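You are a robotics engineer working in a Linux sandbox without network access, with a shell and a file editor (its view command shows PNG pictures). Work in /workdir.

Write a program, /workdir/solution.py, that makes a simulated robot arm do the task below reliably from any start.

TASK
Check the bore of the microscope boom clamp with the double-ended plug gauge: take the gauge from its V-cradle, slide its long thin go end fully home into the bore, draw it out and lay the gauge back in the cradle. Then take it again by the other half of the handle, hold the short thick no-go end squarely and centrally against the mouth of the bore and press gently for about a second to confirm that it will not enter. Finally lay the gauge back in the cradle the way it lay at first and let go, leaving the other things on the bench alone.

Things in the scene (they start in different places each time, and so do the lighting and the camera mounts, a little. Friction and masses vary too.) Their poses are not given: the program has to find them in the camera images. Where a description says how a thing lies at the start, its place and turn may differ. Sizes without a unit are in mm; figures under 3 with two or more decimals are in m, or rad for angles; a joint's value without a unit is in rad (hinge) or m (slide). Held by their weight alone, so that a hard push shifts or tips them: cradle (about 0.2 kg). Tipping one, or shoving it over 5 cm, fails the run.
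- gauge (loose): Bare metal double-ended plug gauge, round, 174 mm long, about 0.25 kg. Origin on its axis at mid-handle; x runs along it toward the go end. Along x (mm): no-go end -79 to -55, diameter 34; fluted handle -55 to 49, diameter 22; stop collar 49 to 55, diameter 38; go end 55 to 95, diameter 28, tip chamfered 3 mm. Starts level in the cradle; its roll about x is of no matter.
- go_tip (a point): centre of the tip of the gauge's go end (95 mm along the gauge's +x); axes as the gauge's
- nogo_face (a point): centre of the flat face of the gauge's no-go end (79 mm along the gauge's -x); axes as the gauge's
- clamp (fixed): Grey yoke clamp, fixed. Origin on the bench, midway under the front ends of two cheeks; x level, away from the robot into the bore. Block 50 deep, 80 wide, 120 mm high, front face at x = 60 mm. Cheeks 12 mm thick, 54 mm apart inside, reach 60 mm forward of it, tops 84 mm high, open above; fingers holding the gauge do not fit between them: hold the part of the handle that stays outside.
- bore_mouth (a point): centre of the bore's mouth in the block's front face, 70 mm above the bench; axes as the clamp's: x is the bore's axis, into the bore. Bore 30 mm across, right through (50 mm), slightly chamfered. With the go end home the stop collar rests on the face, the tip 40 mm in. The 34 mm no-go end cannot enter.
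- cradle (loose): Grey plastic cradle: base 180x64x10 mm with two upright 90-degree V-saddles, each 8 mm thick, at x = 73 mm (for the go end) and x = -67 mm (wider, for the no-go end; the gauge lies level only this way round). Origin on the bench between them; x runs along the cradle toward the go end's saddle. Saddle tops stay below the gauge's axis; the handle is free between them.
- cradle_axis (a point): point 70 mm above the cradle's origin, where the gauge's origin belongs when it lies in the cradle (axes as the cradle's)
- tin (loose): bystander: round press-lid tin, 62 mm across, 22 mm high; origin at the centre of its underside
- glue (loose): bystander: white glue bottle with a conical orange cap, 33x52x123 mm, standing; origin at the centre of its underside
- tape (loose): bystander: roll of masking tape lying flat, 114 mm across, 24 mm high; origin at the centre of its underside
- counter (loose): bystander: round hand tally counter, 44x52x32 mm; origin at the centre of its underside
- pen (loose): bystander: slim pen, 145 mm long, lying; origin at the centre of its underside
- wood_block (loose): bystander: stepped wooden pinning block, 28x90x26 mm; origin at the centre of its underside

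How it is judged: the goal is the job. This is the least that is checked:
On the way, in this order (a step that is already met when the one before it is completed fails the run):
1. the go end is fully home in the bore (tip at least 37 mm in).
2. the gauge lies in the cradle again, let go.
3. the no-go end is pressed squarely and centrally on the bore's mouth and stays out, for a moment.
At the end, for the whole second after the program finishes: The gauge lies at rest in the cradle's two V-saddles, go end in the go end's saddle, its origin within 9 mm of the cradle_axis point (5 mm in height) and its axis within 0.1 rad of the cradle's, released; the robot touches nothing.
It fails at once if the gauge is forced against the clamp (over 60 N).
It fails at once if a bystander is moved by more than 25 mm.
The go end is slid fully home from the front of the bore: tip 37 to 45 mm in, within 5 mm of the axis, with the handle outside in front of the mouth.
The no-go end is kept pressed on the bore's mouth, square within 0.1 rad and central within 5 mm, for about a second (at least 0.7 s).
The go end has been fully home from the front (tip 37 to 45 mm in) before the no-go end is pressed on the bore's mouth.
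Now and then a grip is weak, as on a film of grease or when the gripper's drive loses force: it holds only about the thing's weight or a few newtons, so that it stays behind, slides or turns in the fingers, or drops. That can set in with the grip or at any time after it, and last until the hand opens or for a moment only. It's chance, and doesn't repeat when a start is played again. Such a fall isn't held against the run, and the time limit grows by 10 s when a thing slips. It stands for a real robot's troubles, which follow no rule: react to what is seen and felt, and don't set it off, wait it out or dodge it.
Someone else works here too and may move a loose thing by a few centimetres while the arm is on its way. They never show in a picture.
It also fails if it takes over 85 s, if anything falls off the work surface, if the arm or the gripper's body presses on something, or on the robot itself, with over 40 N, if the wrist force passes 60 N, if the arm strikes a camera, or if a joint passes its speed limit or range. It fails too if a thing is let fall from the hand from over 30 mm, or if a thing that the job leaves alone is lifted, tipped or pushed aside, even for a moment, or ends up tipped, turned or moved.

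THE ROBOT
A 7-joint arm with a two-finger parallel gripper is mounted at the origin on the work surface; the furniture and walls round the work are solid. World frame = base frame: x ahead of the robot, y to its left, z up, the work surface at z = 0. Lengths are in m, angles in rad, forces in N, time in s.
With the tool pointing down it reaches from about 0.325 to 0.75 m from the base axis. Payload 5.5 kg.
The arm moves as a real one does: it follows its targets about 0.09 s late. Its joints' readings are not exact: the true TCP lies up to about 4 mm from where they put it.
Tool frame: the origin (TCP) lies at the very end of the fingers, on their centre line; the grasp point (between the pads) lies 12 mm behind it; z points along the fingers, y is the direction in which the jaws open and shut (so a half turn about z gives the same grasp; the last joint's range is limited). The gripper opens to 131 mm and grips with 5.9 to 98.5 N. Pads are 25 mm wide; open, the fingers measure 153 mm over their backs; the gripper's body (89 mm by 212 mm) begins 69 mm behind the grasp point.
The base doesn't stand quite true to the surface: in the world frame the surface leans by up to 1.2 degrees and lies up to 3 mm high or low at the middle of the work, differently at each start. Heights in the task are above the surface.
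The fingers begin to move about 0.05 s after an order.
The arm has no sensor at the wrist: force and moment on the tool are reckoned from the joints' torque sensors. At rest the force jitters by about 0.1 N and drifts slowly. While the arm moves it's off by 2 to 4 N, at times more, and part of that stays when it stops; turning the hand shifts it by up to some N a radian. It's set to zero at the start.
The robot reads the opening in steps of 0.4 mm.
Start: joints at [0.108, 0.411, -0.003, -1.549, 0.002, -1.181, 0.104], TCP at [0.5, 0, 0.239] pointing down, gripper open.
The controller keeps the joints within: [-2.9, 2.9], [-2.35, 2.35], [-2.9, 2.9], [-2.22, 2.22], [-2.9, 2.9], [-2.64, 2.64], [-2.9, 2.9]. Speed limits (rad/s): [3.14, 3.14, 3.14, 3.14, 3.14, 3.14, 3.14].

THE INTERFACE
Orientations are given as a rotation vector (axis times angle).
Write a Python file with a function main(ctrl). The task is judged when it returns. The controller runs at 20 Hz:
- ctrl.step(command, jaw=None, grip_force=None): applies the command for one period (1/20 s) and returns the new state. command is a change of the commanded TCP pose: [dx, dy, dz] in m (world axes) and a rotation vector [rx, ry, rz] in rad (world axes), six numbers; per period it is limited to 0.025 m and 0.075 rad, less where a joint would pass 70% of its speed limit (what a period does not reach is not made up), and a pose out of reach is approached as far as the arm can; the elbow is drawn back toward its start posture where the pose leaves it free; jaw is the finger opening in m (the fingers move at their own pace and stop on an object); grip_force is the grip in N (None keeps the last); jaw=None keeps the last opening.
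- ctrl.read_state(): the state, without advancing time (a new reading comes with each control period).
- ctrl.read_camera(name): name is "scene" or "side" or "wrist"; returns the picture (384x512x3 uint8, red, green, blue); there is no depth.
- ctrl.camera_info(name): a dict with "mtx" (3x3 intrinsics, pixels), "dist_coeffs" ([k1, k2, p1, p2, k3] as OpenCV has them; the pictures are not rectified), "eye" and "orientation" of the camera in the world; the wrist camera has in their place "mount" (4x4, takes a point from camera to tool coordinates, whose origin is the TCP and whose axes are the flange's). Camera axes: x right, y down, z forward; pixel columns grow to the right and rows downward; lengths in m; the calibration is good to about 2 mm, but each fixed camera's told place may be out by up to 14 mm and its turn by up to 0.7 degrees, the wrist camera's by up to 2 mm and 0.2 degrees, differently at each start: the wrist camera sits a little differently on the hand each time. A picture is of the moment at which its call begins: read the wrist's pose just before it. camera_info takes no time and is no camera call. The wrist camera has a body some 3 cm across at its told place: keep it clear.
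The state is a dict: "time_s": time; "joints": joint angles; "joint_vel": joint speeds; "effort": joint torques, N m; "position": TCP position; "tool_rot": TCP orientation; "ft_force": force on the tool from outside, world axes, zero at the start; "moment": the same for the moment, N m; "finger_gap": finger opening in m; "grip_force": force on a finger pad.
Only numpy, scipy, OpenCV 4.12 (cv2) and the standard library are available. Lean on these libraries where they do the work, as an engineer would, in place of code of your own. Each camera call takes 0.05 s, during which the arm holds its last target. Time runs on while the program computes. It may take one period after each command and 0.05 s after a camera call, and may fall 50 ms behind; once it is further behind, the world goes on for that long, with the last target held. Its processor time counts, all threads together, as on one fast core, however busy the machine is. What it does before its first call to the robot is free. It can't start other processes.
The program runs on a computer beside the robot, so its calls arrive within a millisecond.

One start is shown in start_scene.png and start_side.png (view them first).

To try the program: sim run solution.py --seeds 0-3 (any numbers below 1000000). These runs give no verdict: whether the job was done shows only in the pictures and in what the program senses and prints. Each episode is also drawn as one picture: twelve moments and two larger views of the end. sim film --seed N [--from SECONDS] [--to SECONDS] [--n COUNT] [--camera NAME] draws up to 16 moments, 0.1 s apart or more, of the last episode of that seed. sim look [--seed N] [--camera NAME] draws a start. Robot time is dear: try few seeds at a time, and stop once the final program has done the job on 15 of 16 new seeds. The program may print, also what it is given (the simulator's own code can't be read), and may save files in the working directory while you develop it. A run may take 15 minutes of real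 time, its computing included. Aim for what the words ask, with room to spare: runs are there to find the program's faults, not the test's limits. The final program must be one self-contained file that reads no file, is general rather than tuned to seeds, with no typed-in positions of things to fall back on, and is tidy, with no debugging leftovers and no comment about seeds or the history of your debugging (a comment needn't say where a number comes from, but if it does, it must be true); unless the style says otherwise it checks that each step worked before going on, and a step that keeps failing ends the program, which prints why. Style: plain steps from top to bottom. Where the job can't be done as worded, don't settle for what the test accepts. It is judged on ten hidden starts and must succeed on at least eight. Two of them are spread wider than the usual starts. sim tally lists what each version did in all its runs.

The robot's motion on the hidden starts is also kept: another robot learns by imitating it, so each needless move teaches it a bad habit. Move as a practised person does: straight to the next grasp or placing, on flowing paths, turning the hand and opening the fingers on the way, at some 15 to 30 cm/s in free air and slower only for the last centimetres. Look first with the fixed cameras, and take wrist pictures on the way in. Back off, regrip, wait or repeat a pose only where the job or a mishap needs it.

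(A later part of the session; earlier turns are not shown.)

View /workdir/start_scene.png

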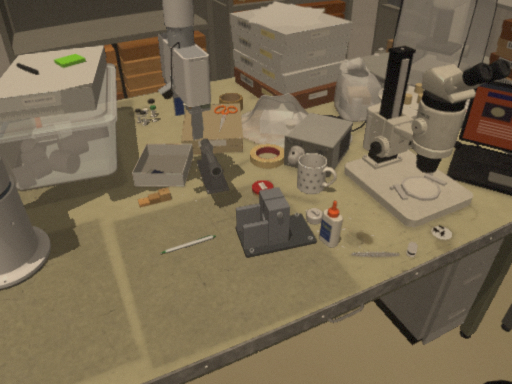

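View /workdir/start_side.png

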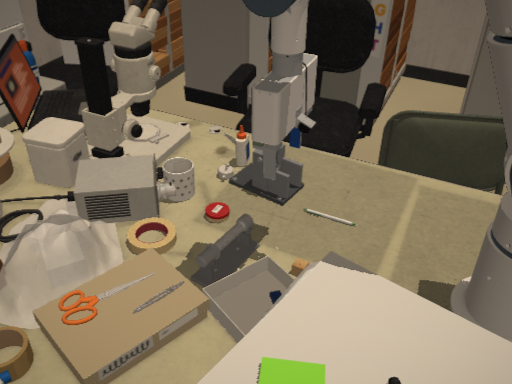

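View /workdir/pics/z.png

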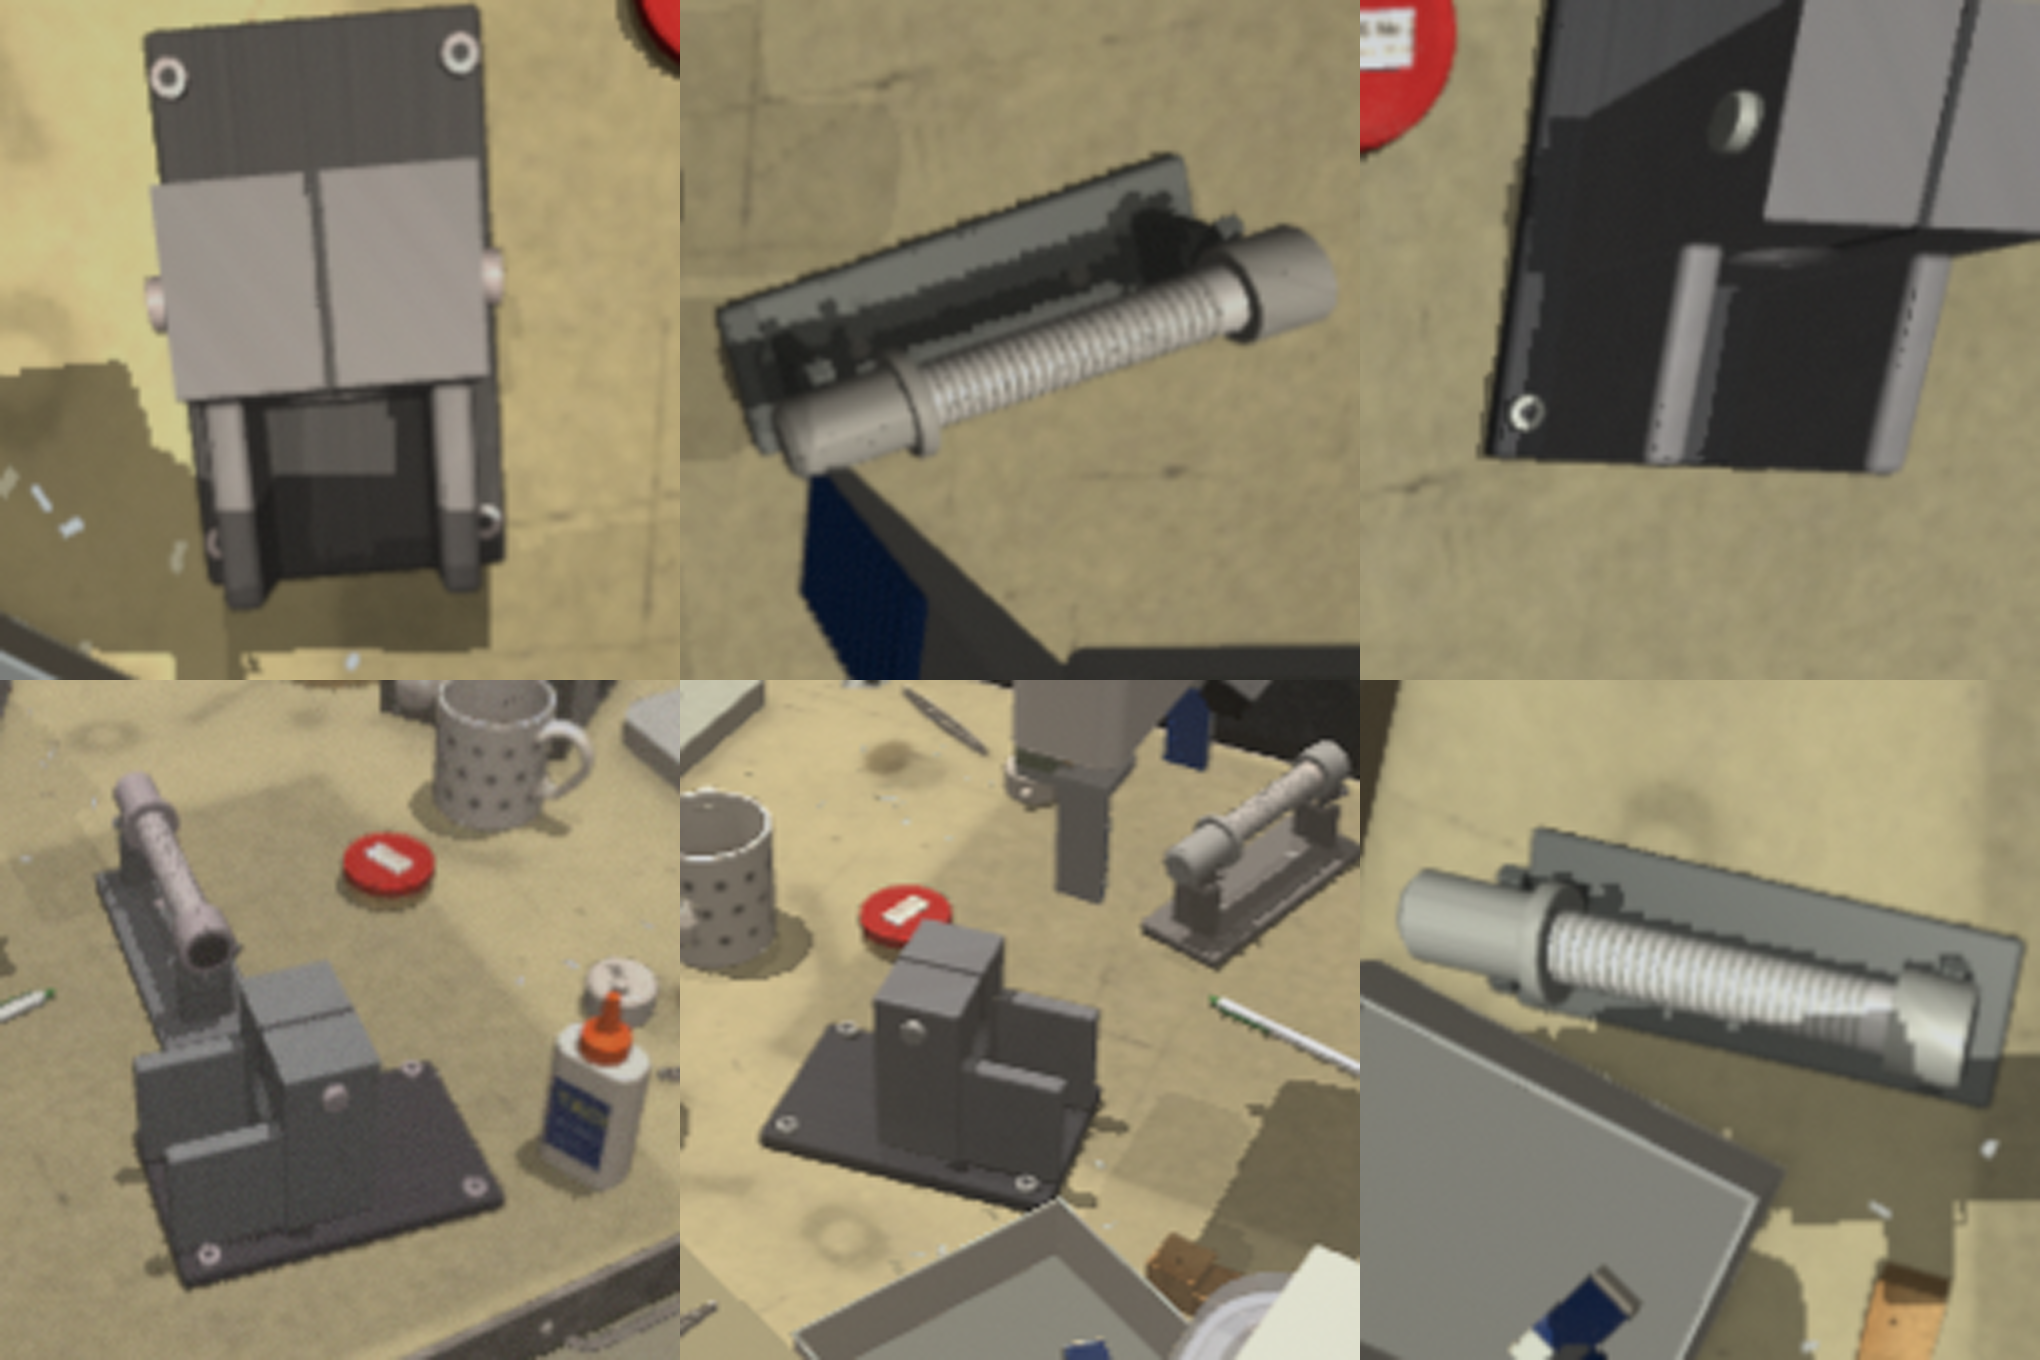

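```bash
cd /workdir; cat > dev/c.py <<'E'
import pickle,cv2,numpy as np
from scipy.spatial.transform import Rotation as Rot
np.set_printoptions(precision=4,suppress=True,linewidth=160)
L=lambda i:pickle.load(open(f'/workdir/data/s{i}.pkl','rb'))
def cam(d,n):
    i=d[n+'_info'];T=np.eye(4)
    if n=='wrist':
        T[:3,:3]=Rot.from_rotvec(d['state']['tool_rot']).as_matrix();T[:3,3]=d['state']['position'];T=T@i['mount']
    else: T[:3,:3]=Rot.from_rotvec(i['orientation']).as_matrix();T[:3,3]=i['eye']
    return T,i['mtx'],i['dist_coeffs']
def bp(d,n,uv,z):
    T,K,D=cam(d,n);x=cv2.undistortPoints(np.array(uv,float).reshape(-1,1,2),K,D).reshape(-1,2)
    r=np.c_[x,np.ones(len(x))]@T[:3,:3].T
    return T[:3,3]+r*((z-T[2,3])/r[:,2:])
if __name__=='__main__':
    d=L(5);f=lambda p:(np.array(p)+.5)/4-.5+[160,0]
    top=bp(d,'wrist',f([(152,187),(478,158),(490,373),(178,398)]),.12);print(top)
    ex=top[0]+top[1]-top[2]-top[3];ex/=np.linalg.norm(ex);ey=np.cross([0,0,1],ex);o=top.mean(0)-.085*ex;o[2]=0
    print(o,np.arctan2(ex[1],ex[0]));R=np.c_[ex,ey,[0,0,1]]
    print((top-o)@R)
    print((bp(d,'wrist',f([(143,35),(478,5),(505,560),(210,585),(168,78),(460,52),(487,522)]),.01)-o)@R)
    print(bp(d,'wrist',[(366,190),(510,200)],.07))
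    print('box',bp(d,'scene',[(115,175),(10,188)],0),bp(d,'side',[(322,262)],.2),bp(d,'scene',[(105,47),(97,90)],.2))
    print('tray',bp(d,'wrist',[(194,178),(72,125),(42,215)],.04))
E
python3 dev/c.py
```

```text
[[ 0.64    0.0496  0.12  ]
 [ 0.6463 -0.0291  0.12  ]
 [ 0.5973 -0.0333  0.12  ]
 [ 0.5913  0.0458  0.12  ]]
[0.534  0.0013 0.    ] 0.08209401869220899
[[ 0.1096  0.0395  0.12  ]
 [ 0.1094 -0.0395  0.12  ]
 [ 0.0603 -0.0396  0.12  ]
 [ 0.0607  0.0396  0.12  ]]
[[ 0.178   0.0557  0.01  ]
 [ 0.1776 -0.0524  0.01  ]
 [ 0.0009 -0.0519  0.01  ]
 [ 0.0006  0.0562  0.01  ]
 [ 0.1651  0.0493  0.01  ]
 [ 0.1647 -0.0458  0.01  ]
 [ 0.0149 -0.0461  0.01  ]]
[[ 0.4806 -0.1509  0.07  ]
 [ 0.4668 -0.3475  0.07  ]]
box [[0.3422 0.3024 0.    ]
 [0.0253 0.3901 0.    ]] [[0.3312 0.2162 0.2   ]] [[0.4895 1.1412 0.2   ]
 [0.3658 0.5459 0.2   ]]
tray [[0.489  0.0799 0.04  ]
 [0.5619 0.2391 0.04  ]
 [0.4328 0.3088 0.04  ]]
```

```bash
cd /workdir; cat > dev/ex1.py <<'E'
import numpy as np, pickle, time
from scipy.spatial.transform import Rotation as Rot
def main(ctrl):
    s=ctrl.read_state(); P=[s['position'].copy(),Rot.from_rotvec(s['tool_rot'])]
    log=[];shots=[]
    def down(y): return Rot.from_euler('z',y)*Rot.from_euler('x',np.pi)
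    def step(p,R,**k):
        s=ctrl.step(np.r_[p-P[0],(R*P[1].inv()).as_rotvec()],**k);P[:]=p,R;log.append((p,R.as_rotvec(),s));return s
    def shot(tag):
        d={'state':ctrl.read_state(),'tag':tag}
        for n in ('wrist',) if tag=='mv' else ('wrist','scene','side'): d[n]=ctrl.read_camera(n); d[n+'_info']=ctrl.camera_info(n)
        shots.append(d)
    def go(p,y,T,tag=None,mv=False,**k):
        p0,R0=P;p=np.array(p);dr=(down(y)*R0.inv()).as_rotvec();n=int(T*20)
        for i in range(1,n+1):
            u=i/n;u=u*u*(3-2*u);step(p0+(p-p0)*u,Rot.from_rotvec(dr*u)*R0,**k)
            if mv and i==n//2: shot('mv')
        for i in range(6): step(*P)
        if tag: shot(tag)
    cy=.082;c=np.array([.534,.0013,0]);cx=np.array([np.cos(cy),np.sin(cy),0]);Z=np.array([0,0,1.])
    gy=1.47;g=np.array([.4715,-.245,0]);gx=np.array([np.cos(gy),np.sin(gy),0])
    go(c-.08*cx+.16*Z,cy,1,'clamp hi',jaw=.06)
    go(c-.08*cx+.058*Z,cy,1,'clamp lo')
    go(c-.03*cx+.14*Z,cy,1,'clamp top')
    go(g-.03*gx+.16*Z,gy,2,'g hi',mv=True)
    go(g-.03*gx+.10*Z,gy,.7,'g mid')
    go(g-.03*gx+.058*Z,gy,.7,'g lo')
    for i in range(16): step(*P,jaw=0,grip_force=60)
    shot('grip')
    go(g-.03*gx+.15*Z,gy,1,'lift')
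    go(c-.09*cx+.15*Z,cy,2,'over',mv=True)
    go(c-.09*cx+.058*Z,cy,1,'front')
    pickle.dump((log,shots),open('/workdir/data/ex1.pkl','wb'))
E
sim run dev/ex1.py --seeds 5; cat > dev/v1.py <<'E'
from c import *
log,sh=pickle.load(open('/workdir/data/ex1.pkl','rb'))
cv2.imwrite('/workdir/pics/z.png',np.vstack([np.hstack([s['wrist'] for s in sh[i:i+4]]) for i in (0,4,8)])[...,::-1])
for i,(p,r,s) in enumerate(log):
    if i%3==0: print('%.2f'%s['time_s'],(s['position']-p)*1e3,(Rot.from_rotvec(s['tool_rot'])*Rot.from_rotvec(r).inv()).as_rotvec(),s['ft_force'].round(1),s['moment'].round(2),round(s['finger_gap'],4),round(s['grip_force'],1))
E
cd dev; python3 v1.py
```

View /workdir/pics/z.png

```text
seed 5: ran (16.8 s)
  peaks (forces smoothed over 0.04 s; joint_speed as a share of its limit): {'wrist_N': 3.94, 'joint_speed': 0.44}
seed 5 drawn, picture: /workdir/pics/film_25_5.png
1 run
0.05 [ 0.4556 -0.1426  0.7514] [-0.0001 -0.0004 -0.0009] [-0.2 -0.4  0.3] [-0.09  0.02  0.04] 0.131 0.0
0.20 [5.7262 0.5959 6.2165] [ 0.0004 -0.0046 -0.0049] [ 0.6 -0.6  2.1] [-0.    0.09  0.09] 0.1056 0.0
0.35 [ 7.7718 -0.839  10.6605] [-0.0018 -0.0075 -0.008 ] [ 1.3 -1.2  1.6] [-0.19 -0.28 -0.09] 0.0708 0.0
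0.50 [ 8.586  -0.6383 13.0351] [-0.0012 -0.0092 -0.0099] [2.  0.6 0.9] [ 0.28 -0.54 -0.4 ] 0.0606 0.0
0.65 [ 8.2401 -0.5503 12.8993] [-0.0009 -0.0091 -0.0095] [ 1.  -1.2  1.4] [-0.21 -0.15 -0.02] 0.0599 0.0
0.80 [ 7.3769 -0.6713 12.1265] [-0.0004 -0.0114 -0.0075] [ 0.6 -1.5  0.7] [-0.35 -0.09  0.05] 0.0599 0.0
0.95 [ 6.0224 -0.7831 10.1709] [ 0.0006 -0.0152 -0.0042] [ 0.4 -1.9  0.7] [-0.45 -0.03  0.13] 0.0599 0.0
1.10 [ 4.7001 -0.9331  7.3003] [ 0.0009 -0.0163 -0.0011] [ 0.4 -2.   1.3] [-0.36  0.03  0.13] 0.0599 0.0
1.25 [ 4.2842 -0.8839  6.2716] [ 0.0008 -0.0146 -0.0008] [ 0.5 -2.1  1.3] [-0.44 -0.03  0.15] 0.0599 0.0
1.55 [ 4.0616 -0.8332  8.258 ] [ 0.0008 -0.0137 -0.0008] [-0.1 -2.2  1.6] [-0.53  0.1   0.22] 0.0599 0.0
1.70 [ 6.2474 -0.7661 14.7522] [ 0.0011 -0.0183 -0.0009] [ 0.2 -1.4  1.8] [-0.32  0.1   0.15] 0.0599 0.0
1.85 [ 4.9114 -0.7394 16.8324] [ 0.001  -0.0149 -0.0009] [ 0.3 -1.1  0.8] [-0.19  0.03  0.08] 0.0599 0.0
2.00 [ 4.8245 -0.7117 17.6619] [ 0.0009 -0.0142 -0.0008] [ 0.4 -1.4  1. ] [-0.3   0.02  0.11] 0.0599 0.0
2.15 [ 4.5908 -0.57   16.2264] [ 0.0008 -0.0134 -0.0005] [ 0.1 -1.3  0.3] [-0.41  0.02  0.16] 0.0599 0.0
2.30 [ 4.2259 -0.5561 12.5194] [ 0.0005 -0.0123 -0.0002] [ 0.5 -0.6  2.2] [ 0.25  0.2  -0.01] 0.0599 0.0
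2.45 [ 3.8166 -0.4382  6.9407] [ 0.0006 -0.0116 -0.    ] [ 0.4 -0.8  1.5] [0.1  0.13 0.01] 0.0599 0.0
2.60 [ 4.3559 -0.6109  5.5113] [ 0.001  -0.0134 -0.0006] [ 0.5 -0.9  2.5] [0.04 0.23 0.1 ] 0.0599 0.0
2.75 [ 4.0548 -1.3594  5.6602] [ 0.0007 -0.0135 -0.002 ] [ 0.5 -1.2  1.7] [-0.15  0.05  0.08] 0.0599 0.0
3.05 [ 0.479  -1.0802  0.8124] [ 0.0007 -0.0118 -0.0009] [ 0.2 -1.4  0.7] [-0.29  0.    0.08] 0.0599 0.0
3.20 [-3.4606 -0.5922 -5.0318] [ 0.0018 -0.0059 -0.0005] [-0.4 -2.  -0.9] [-0.62  0.01  0.22] 0.0599 0.0
3.35 [-3.2725 -0.5076 -5.3308] [ 0.0016 -0.0102 -0.0017] [-0.8 -1.2 -0.2] [-0.42  0.24  0.28] 0.0599 0.0
3.50 [-3.7966 -2.441  -5.0877] [-0.0005 -0.0109 -0.0043] [ 0.4 -1.8 -2.4] [-0.82 -0.43  0.07] 0.0599 0.0
3.65 [-2.6348 -1.8545 -3.6327] [ 0.0001 -0.0113 -0.0036] [-0.2 -1.1 -1. ] [-0.59 -0.04  0.21] 0.0599 0.0
3.80 [-0.3974 -1.6389 -0.2706] [ 0.0001 -0.0117 -0.0034] [-0.1 -2.6 -0.2] [-0.89  0.01  0.35] 0.0599 0.0
3.95 [ 3.5191 -0.8214  4.7535] [ 0.0007 -0.0135 -0.0016] [-0.8 -1.9  0.4] [-0.64  0.28  0.41] 0.0599 0.0
4.10 [ 3.4801 -1.0102  5.1878] [ 0.0008 -0.0124 -0.0018] [-0.6 -2.   0.6] [-0.54  0.26  0.33] 0.0599 0.0
4.40 [ 3.8771 -0.4646  5.4843] [ 0.0008 -0.013  -0.0039] [-0.5 -2.1  0.6] [-0.59  0.28  0.36] 0.0599 0.0
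4.55 [5.6234 4.5087 5.6955] [ 0.0017 -0.0148 -0.0229] [-0.3 -1.3  0.6] [-0.42  0.16  0.24] 0.0599 0.0
4.70 [8.9871 8.3153 6.9806] [ 0.0027 -0.0197 -0.0423] [ 1.3 -0.5  1.2] [-0.11 -0.25 -0.06] 0.0599 0.0
4.85 [ 9.3687 11.0605  6.7006] [ 0.0038 -0.0196 -0.0588] [0.5 0.6 0. ] [ 0.07 -0.17 -0.11] 0.0599 0.0
5.00 [ 9.5866 13.0082  6.6251] [ 0.0051 -0.019  -0.0714] [-0.3  0.5  1.5] [ 0.26  0.32 -0.03] 0.0599 0.0
5.15 [ 9.729  14.1895  6.5892] [ 0.0065 -0.0183 -0.0804] [0.7 0.3 1.6] [ 0.12  0.08 -0.05] 0.0599 0.0
5.30 [ 8.8325 14.7151  6.1546] [ 0.0078 -0.0156 -0.0855] [ 0.6 -0.6 -0.8] [-0.18 -0.26  0.04] 0.0599 0.0
5.50 [ 5.4326 13.4049  4.8719] [ 0.01   -0.009  -0.0782] [ 0.3 -0.1 -0.7] [-0.56 -0.28  0.45] 0.0599 0.0
5.65 [ 6.3779 14.6634  5.9051] [ 0.0104 -0.0096 -0.0825] [-0.9 -2.4 -0.5] [-0.68  0.13  0.42] 0.0599 0.0
5.80 [ 6.8295 12.0481  8.7984] [ 0.0091 -0.0128 -0.0782] [-1.3 -3.1  0.1] [-0.84  0.27  0.48] 0.0599 0.0
5.95 [6.4218 9.7047 9.2133] [ 0.0092 -0.0114 -0.0683] [-0.2 -1.1  0.9] [-0.24  0.13  0.11] 0.0599 0.0
6.10 [5.811  6.6919 9.287 ] [ 0.0093 -0.0095 -0.0546] [-0.6 -2.5  0.3] [-0.68  0.18  0.34] 0.0599 0.0
6.25 [5.1738 2.9535 9.4727] [ 0.0093 -0.0082 -0.037 ] [-0.3 -2.4 -0.2] [-0.54  0.06  0.27] 0.0599 0.0
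6.40 [ 4.561  -1.4348  9.698 ] [ 0.0094 -0.0076 -0.0152] [-0.8 -2.1  0.3] [-0.47  0.2   0.18] 0.0599 0.0
6.55 [ 5.9254 -1.4911  8.0924] [ 0.0111 -0.006   0.0009] [ 0.2 -1.8  1. ] [-0.59  0.18  0.28] 0.0599 0.0
6.70 [ 4.4677 -1.9608  6.716 ] [ 0.0119 -0.0028 -0.0004] [ 0.7 -2.9  1.2] [-0.95 -0.04  0.54] 0.0599 0.0
7.00 [ 3.8594 -0.8237 11.777 ] [ 0.0138 -0.0003 -0.0005] [-0.4 -2.6  1.4] [-0.9   0.1   0.52] 0.0599 0.0
7.15 [ 6.8609 -2.3298 17.2266] [ 0.0111 -0.0065 -0.0012] [-0.3 -4.2  1.6] [-1.28  0.23  0.63] 0.0599 0.0
7.30 [ 4.7957 -0.9506 15.4895] [ 0.0139 -0.0017 -0.0009] [-1.4 -4.   0.4] [-1.18  0.49  0.51] 0.0599 0.0
7.45 [ 4.1767 -0.6369 11.6535] [ 0.0147 -0.0004 -0.0009] [-1.5 -3.8  0.5] [-1.14  0.59  0.46] 0.0599 0.0
7.60 [ 3.7689 -0.4411  5.4614] [ 0.0151  0.0004 -0.0009] [-0.6 -3.  -0.1] [-0.92  0.31  0.43] 0.0599 0.0
7.75 [ 3.4895 -0.4671  5.3956] [ 0.0144 -0.0002 -0.0008] [-0.5 -3.3  0.7] [-1.    0.29  0.46] 0.0599 0.0
8.05 [ 3.469  -0.4433  6.045 ] [ 0.0142 -0.0005 -0.0008] [-0.8 -3.1  0.2] [-0.88  0.26  0.4 ] 0.0599 0.0
8.20 [ 4.656  -1.1357 11.1947] [ 0.0131 -0.003  -0.0013] [-1.6 -2.7  1.3] [-0.86  0.59  0.32] 0.0599 0.0
8.35 [ 7.221  -2.2973 14.1196] [ 0.0114 -0.0069 -0.0013] [ 0.2 -3.2  2.2] [-1.02  0.38  0.41] 0.0599 0.0
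8.50 [ 5.1247 -1.1202 12.088 ] [ 0.0137 -0.0025 -0.0011] [ 0.5 -2.7  1.3] [-0.91  0.07  0.5 ] 0.0599 0.0
8.65 [ 4.4058 -0.8006  8.5418] [ 0.0143 -0.0012 -0.001 ] [ 0.6 -2.9  1.4] [-1.03  0.14  0.53] 0.0599 0.0
8.80 [ 4.1037 -0.6922  5.3208] [ 0.0144 -0.0008 -0.001 ] [-0.1 -3.2  1.7] [-1.09  0.4   0.48] 0.0599 0.0
8.95 [ 3.531  -0.5     5.5241] [ 0.0143 -0.0006 -0.001 ] [-0.5 -3.3  1.5] [-1.11  0.32  0.53] 0.0599 0.0
9.25 [ 3.1476 -0.2101  5.1832] [ 0.0147 -0.     -0.0008] [ 0.1 -3.   2. ] [-1.06  0.29  0.51] 0.0548 0.0
9.40 [ 3.5947 -0.7355  5.6038] [ 0.014  -0.0005 -0.0007] [-4.3 -2.8  4.8] [-1.01  1.09  0.6 ] 0.0232 1.1
9.55 [ 4.0372 -0.8037  5.498 ] [ 0.0138 -0.0015 -0.0013] [-1.3 -3.1  1.5] [-1.08  0.61  0.5 ] 0.0211 59.8
9.70 [ 4.6768 -0.9666  5.7351] [ 0.0134 -0.0028 -0.0009] [-0.4 -3.   0.5] [-1.01  0.43  0.49] 0.0214 18.5
9.85 [ 4.6842 -0.9664  5.7312] [ 0.0134 -0.0028 -0.001 ] [-0.9 -2.8  1.3] [-0.96  0.5   0.5 ] 0.0218 13.6
10.15 [ 4.6324 -0.954   5.1496] [ 0.0135 -0.0024 -0.0009] [ 0.3 -3.2  0.4] [-1.07  0.15  0.53] 0.0218 13.5
10.30 [ 3.3503 -0.1125 -2.6749] [ 0.0163  0.0023 -0.001 ] [ 2.1 -4.1 -1.4] [-1.25 -0.42  0.69] 0.0207 60.0
10.45 [ 2.1337  0.2583 -6.9246] [ 0.0174  0.0051 -0.0013] [-0.8 -1.8 -2.9] [-0.49  0.16  0.21] 0.0207 60.0
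10.60 [ 3.9276 -0.832  -5.3947] [ 0.0142 -0.0004 -0.0013] [-0.3 -3.3 -3.1] [-0.86 -0.14  0.51] 0.0207 60.0
10.75 [ 4.0214 -1.113  -4.18  ] [ 0.0131 -0.0015 -0.0015] [-0.4 -3.7 -1.8] [-1.12  0.14  0.58] 0.0207 60.0
10.90 [ 3.9456 -1.4126 -1.4694] [ 0.0122 -0.0019 -0.0018] [-0.9 -3.4 -0.9] [-1.07  0.34  0.49] 0.0207 60.0
11.05 [ 3.9527 -1.5895  2.9057] [ 0.0116 -0.0021 -0.0019] [ 0.1 -3.3 -1.3] [-0.96 -0.03  0.54] 0.0207 60.0
11.20 [ 4.0144 -1.4253  6.2366] [ 0.0123 -0.002  -0.0018] [ 0.3 -3.4 -2.5] [-0.91 -0.21  0.56] 0.0207 60.0
11.35 [ 3.9563 -1.0521  6.1851] [ 0.0133 -0.0018 -0.0015] [ 0.4 -3.4 -2.7] [-0.92 -0.29  0.6 ] 0.0207 60.0
11.65 [ 4.7391 -2.8903  6.3845] [ 0.0137 -0.0032  0.0085] [ 0.2 -3.5 -2.4] [-0.91 -0.1   0.51] 0.0207 60.0
11.80 [ 6.8655 -6.7157  5.9836] [ 0.0156 -0.0035  0.0292] [-1.2 -4.9 -1.8] [-1.3   0.45  0.54] 0.0207 60.0
11.95 [  6.5334 -10.0785   5.3785] [ 0.0157 -0.0028  0.0474] [-0.6 -4.  -2.6] [-1.06  0.06  0.56] 0.0207 60.0
12.10 [  7.0951 -12.6416   5.6081] [ 0.0151 -0.0046  0.0626] [ 0.1 -3.8 -1.9] [-1.12  0.01  0.65] 0.0207 60.0
12.25 [  7.4573 -14.4691   5.7704] [ 0.0143 -0.0063  0.0739] [-0.2 -4.3 -1.1] [-1.3   0.29  0.76] 0.0207 60.0
12.40 [  7.7338 -15.5472   5.9432] [ 0.0132 -0.0082  0.0815] [ 0.4 -4.1 -1.8] [-1.18 -0.1   0.74] 0.0207 60.0
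12.55 [  7.9003 -15.8779   6.0993] [ 0.0117 -0.01    0.0854] [-1.6 -3.4 -1.7] [-0.96  0.61  0.63] 0.0207 60.0
12.75 [  7.4846 -17.0226   6.1876] [ 0.0088 -0.0111  0.0794] [-2.2 -4.5 -1.8] [-0.93  0.63  0.47] 0.0207 60.0
12.90 [  7.778  -14.5866   6.2406] [ 0.0085 -0.0126  0.081 ] [ 0.5 -2.2 -2.3] [-0.75 -0.22  0.35] 0.0207 60.0
13.05 [  7.7309 -12.3555   6.3714] [ 0.0068 -0.0135  0.0746] [-0.3 -1.7 -2.3] [-0.64  0.06  0.36] 0.0207 60.0
13.20 [ 7.4406 -9.6906  6.369 ] [ 0.0054 -0.0139  0.0636] [ 1.1 -1.4 -2.4] [-0.58 -0.34  0.14] 0.0207 60.0
13.35 [ 7.1359 -6.3579  6.4888] [ 0.0042 -0.0144  0.0488] [ 1.  -2.4 -1.7] [-0.86 -0.27  0.25] 0.0207 60.0
13.50 [ 6.7371 -2.3831  6.4626] [ 0.0034 -0.0144  0.0301] [ 0.2 -1.7 -2.5] [-0.72 -0.11  0.23] 0.0207 60.0
13.65 [6.0606 1.4607 6.2785] [ 0.0038 -0.0145  0.0068] [ 1.1 -1.  -2. ] [-0.54 -0.27  0.11] 0.0207 60.0
13.80 [ 4.4239 -0.2996  6.5555] [ 0.0021 -0.0148 -0.003 ] [ 1.3 -0.9 -2.4] [-0.4  -0.49 -0.13] 0.0207 60.0
14.10 [ 4.3884 -0.7828  6.6888] [ 0.0012 -0.0143 -0.0018] [ 1.1 -1.  -1.7] [-0.3  -0.31 -0.08] 0.0207 60.0
14.25 [ 5.3319 -0.6347 12.9942] [ 0.0018 -0.0181 -0.0012] [ 1.1 -0.9 -1.3] [-0.18 -0.19 -0.07] 0.0207 60.0
14.40 [ 6.1813 -0.9001 17.9478] [ 0.0015 -0.0212 -0.0018] [ 0.6 -0.9 -0.4] [-0.17  0.03  0.04] 0.0207 60.0
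14.55 [ 5.2069 -2.239  17.9302] [-0.0024 -0.0165 -0.0001] [-0.2 -1.2 -0.5] [-0.14  0.26  0.14] 0.0207 60.0
14.70 [ 5.2403 -2.0934 17.3651] [-0.0022 -0.016  -0.    ] [ 0.2 -1.7 -0.8] [-0.35  0.14  0.19] 0.0207 60.0
14.85 [ 5.0639 -2.0033 14.6834] [-0.002  -0.0152  0.0003] [-0.2 -0.7  0.9] [0.31 0.5  0.1 ] 0.0207 60.0
15.00 [ 4.4208 -1.4166  9.6454] [-0.0006 -0.0135 -0.0005] [-0.5 -1.3  0. ] [-0.    0.55  0.26] 0.0207 60.0
15.15 [ 4.1709 -1.0451  5.7201] [ 0.0004 -0.0132 -0.0006] [-0.8 -1.  -0.2] [-0.    0.51  0.24] 0.0207 60.0
15.30 [ 3.9058 -0.2977  5.0827] [ 0.0021 -0.0127 -0.0014] [-1.  -1.1 -0.2] [-0.01  0.51  0.22] 0.0207 60.0
```

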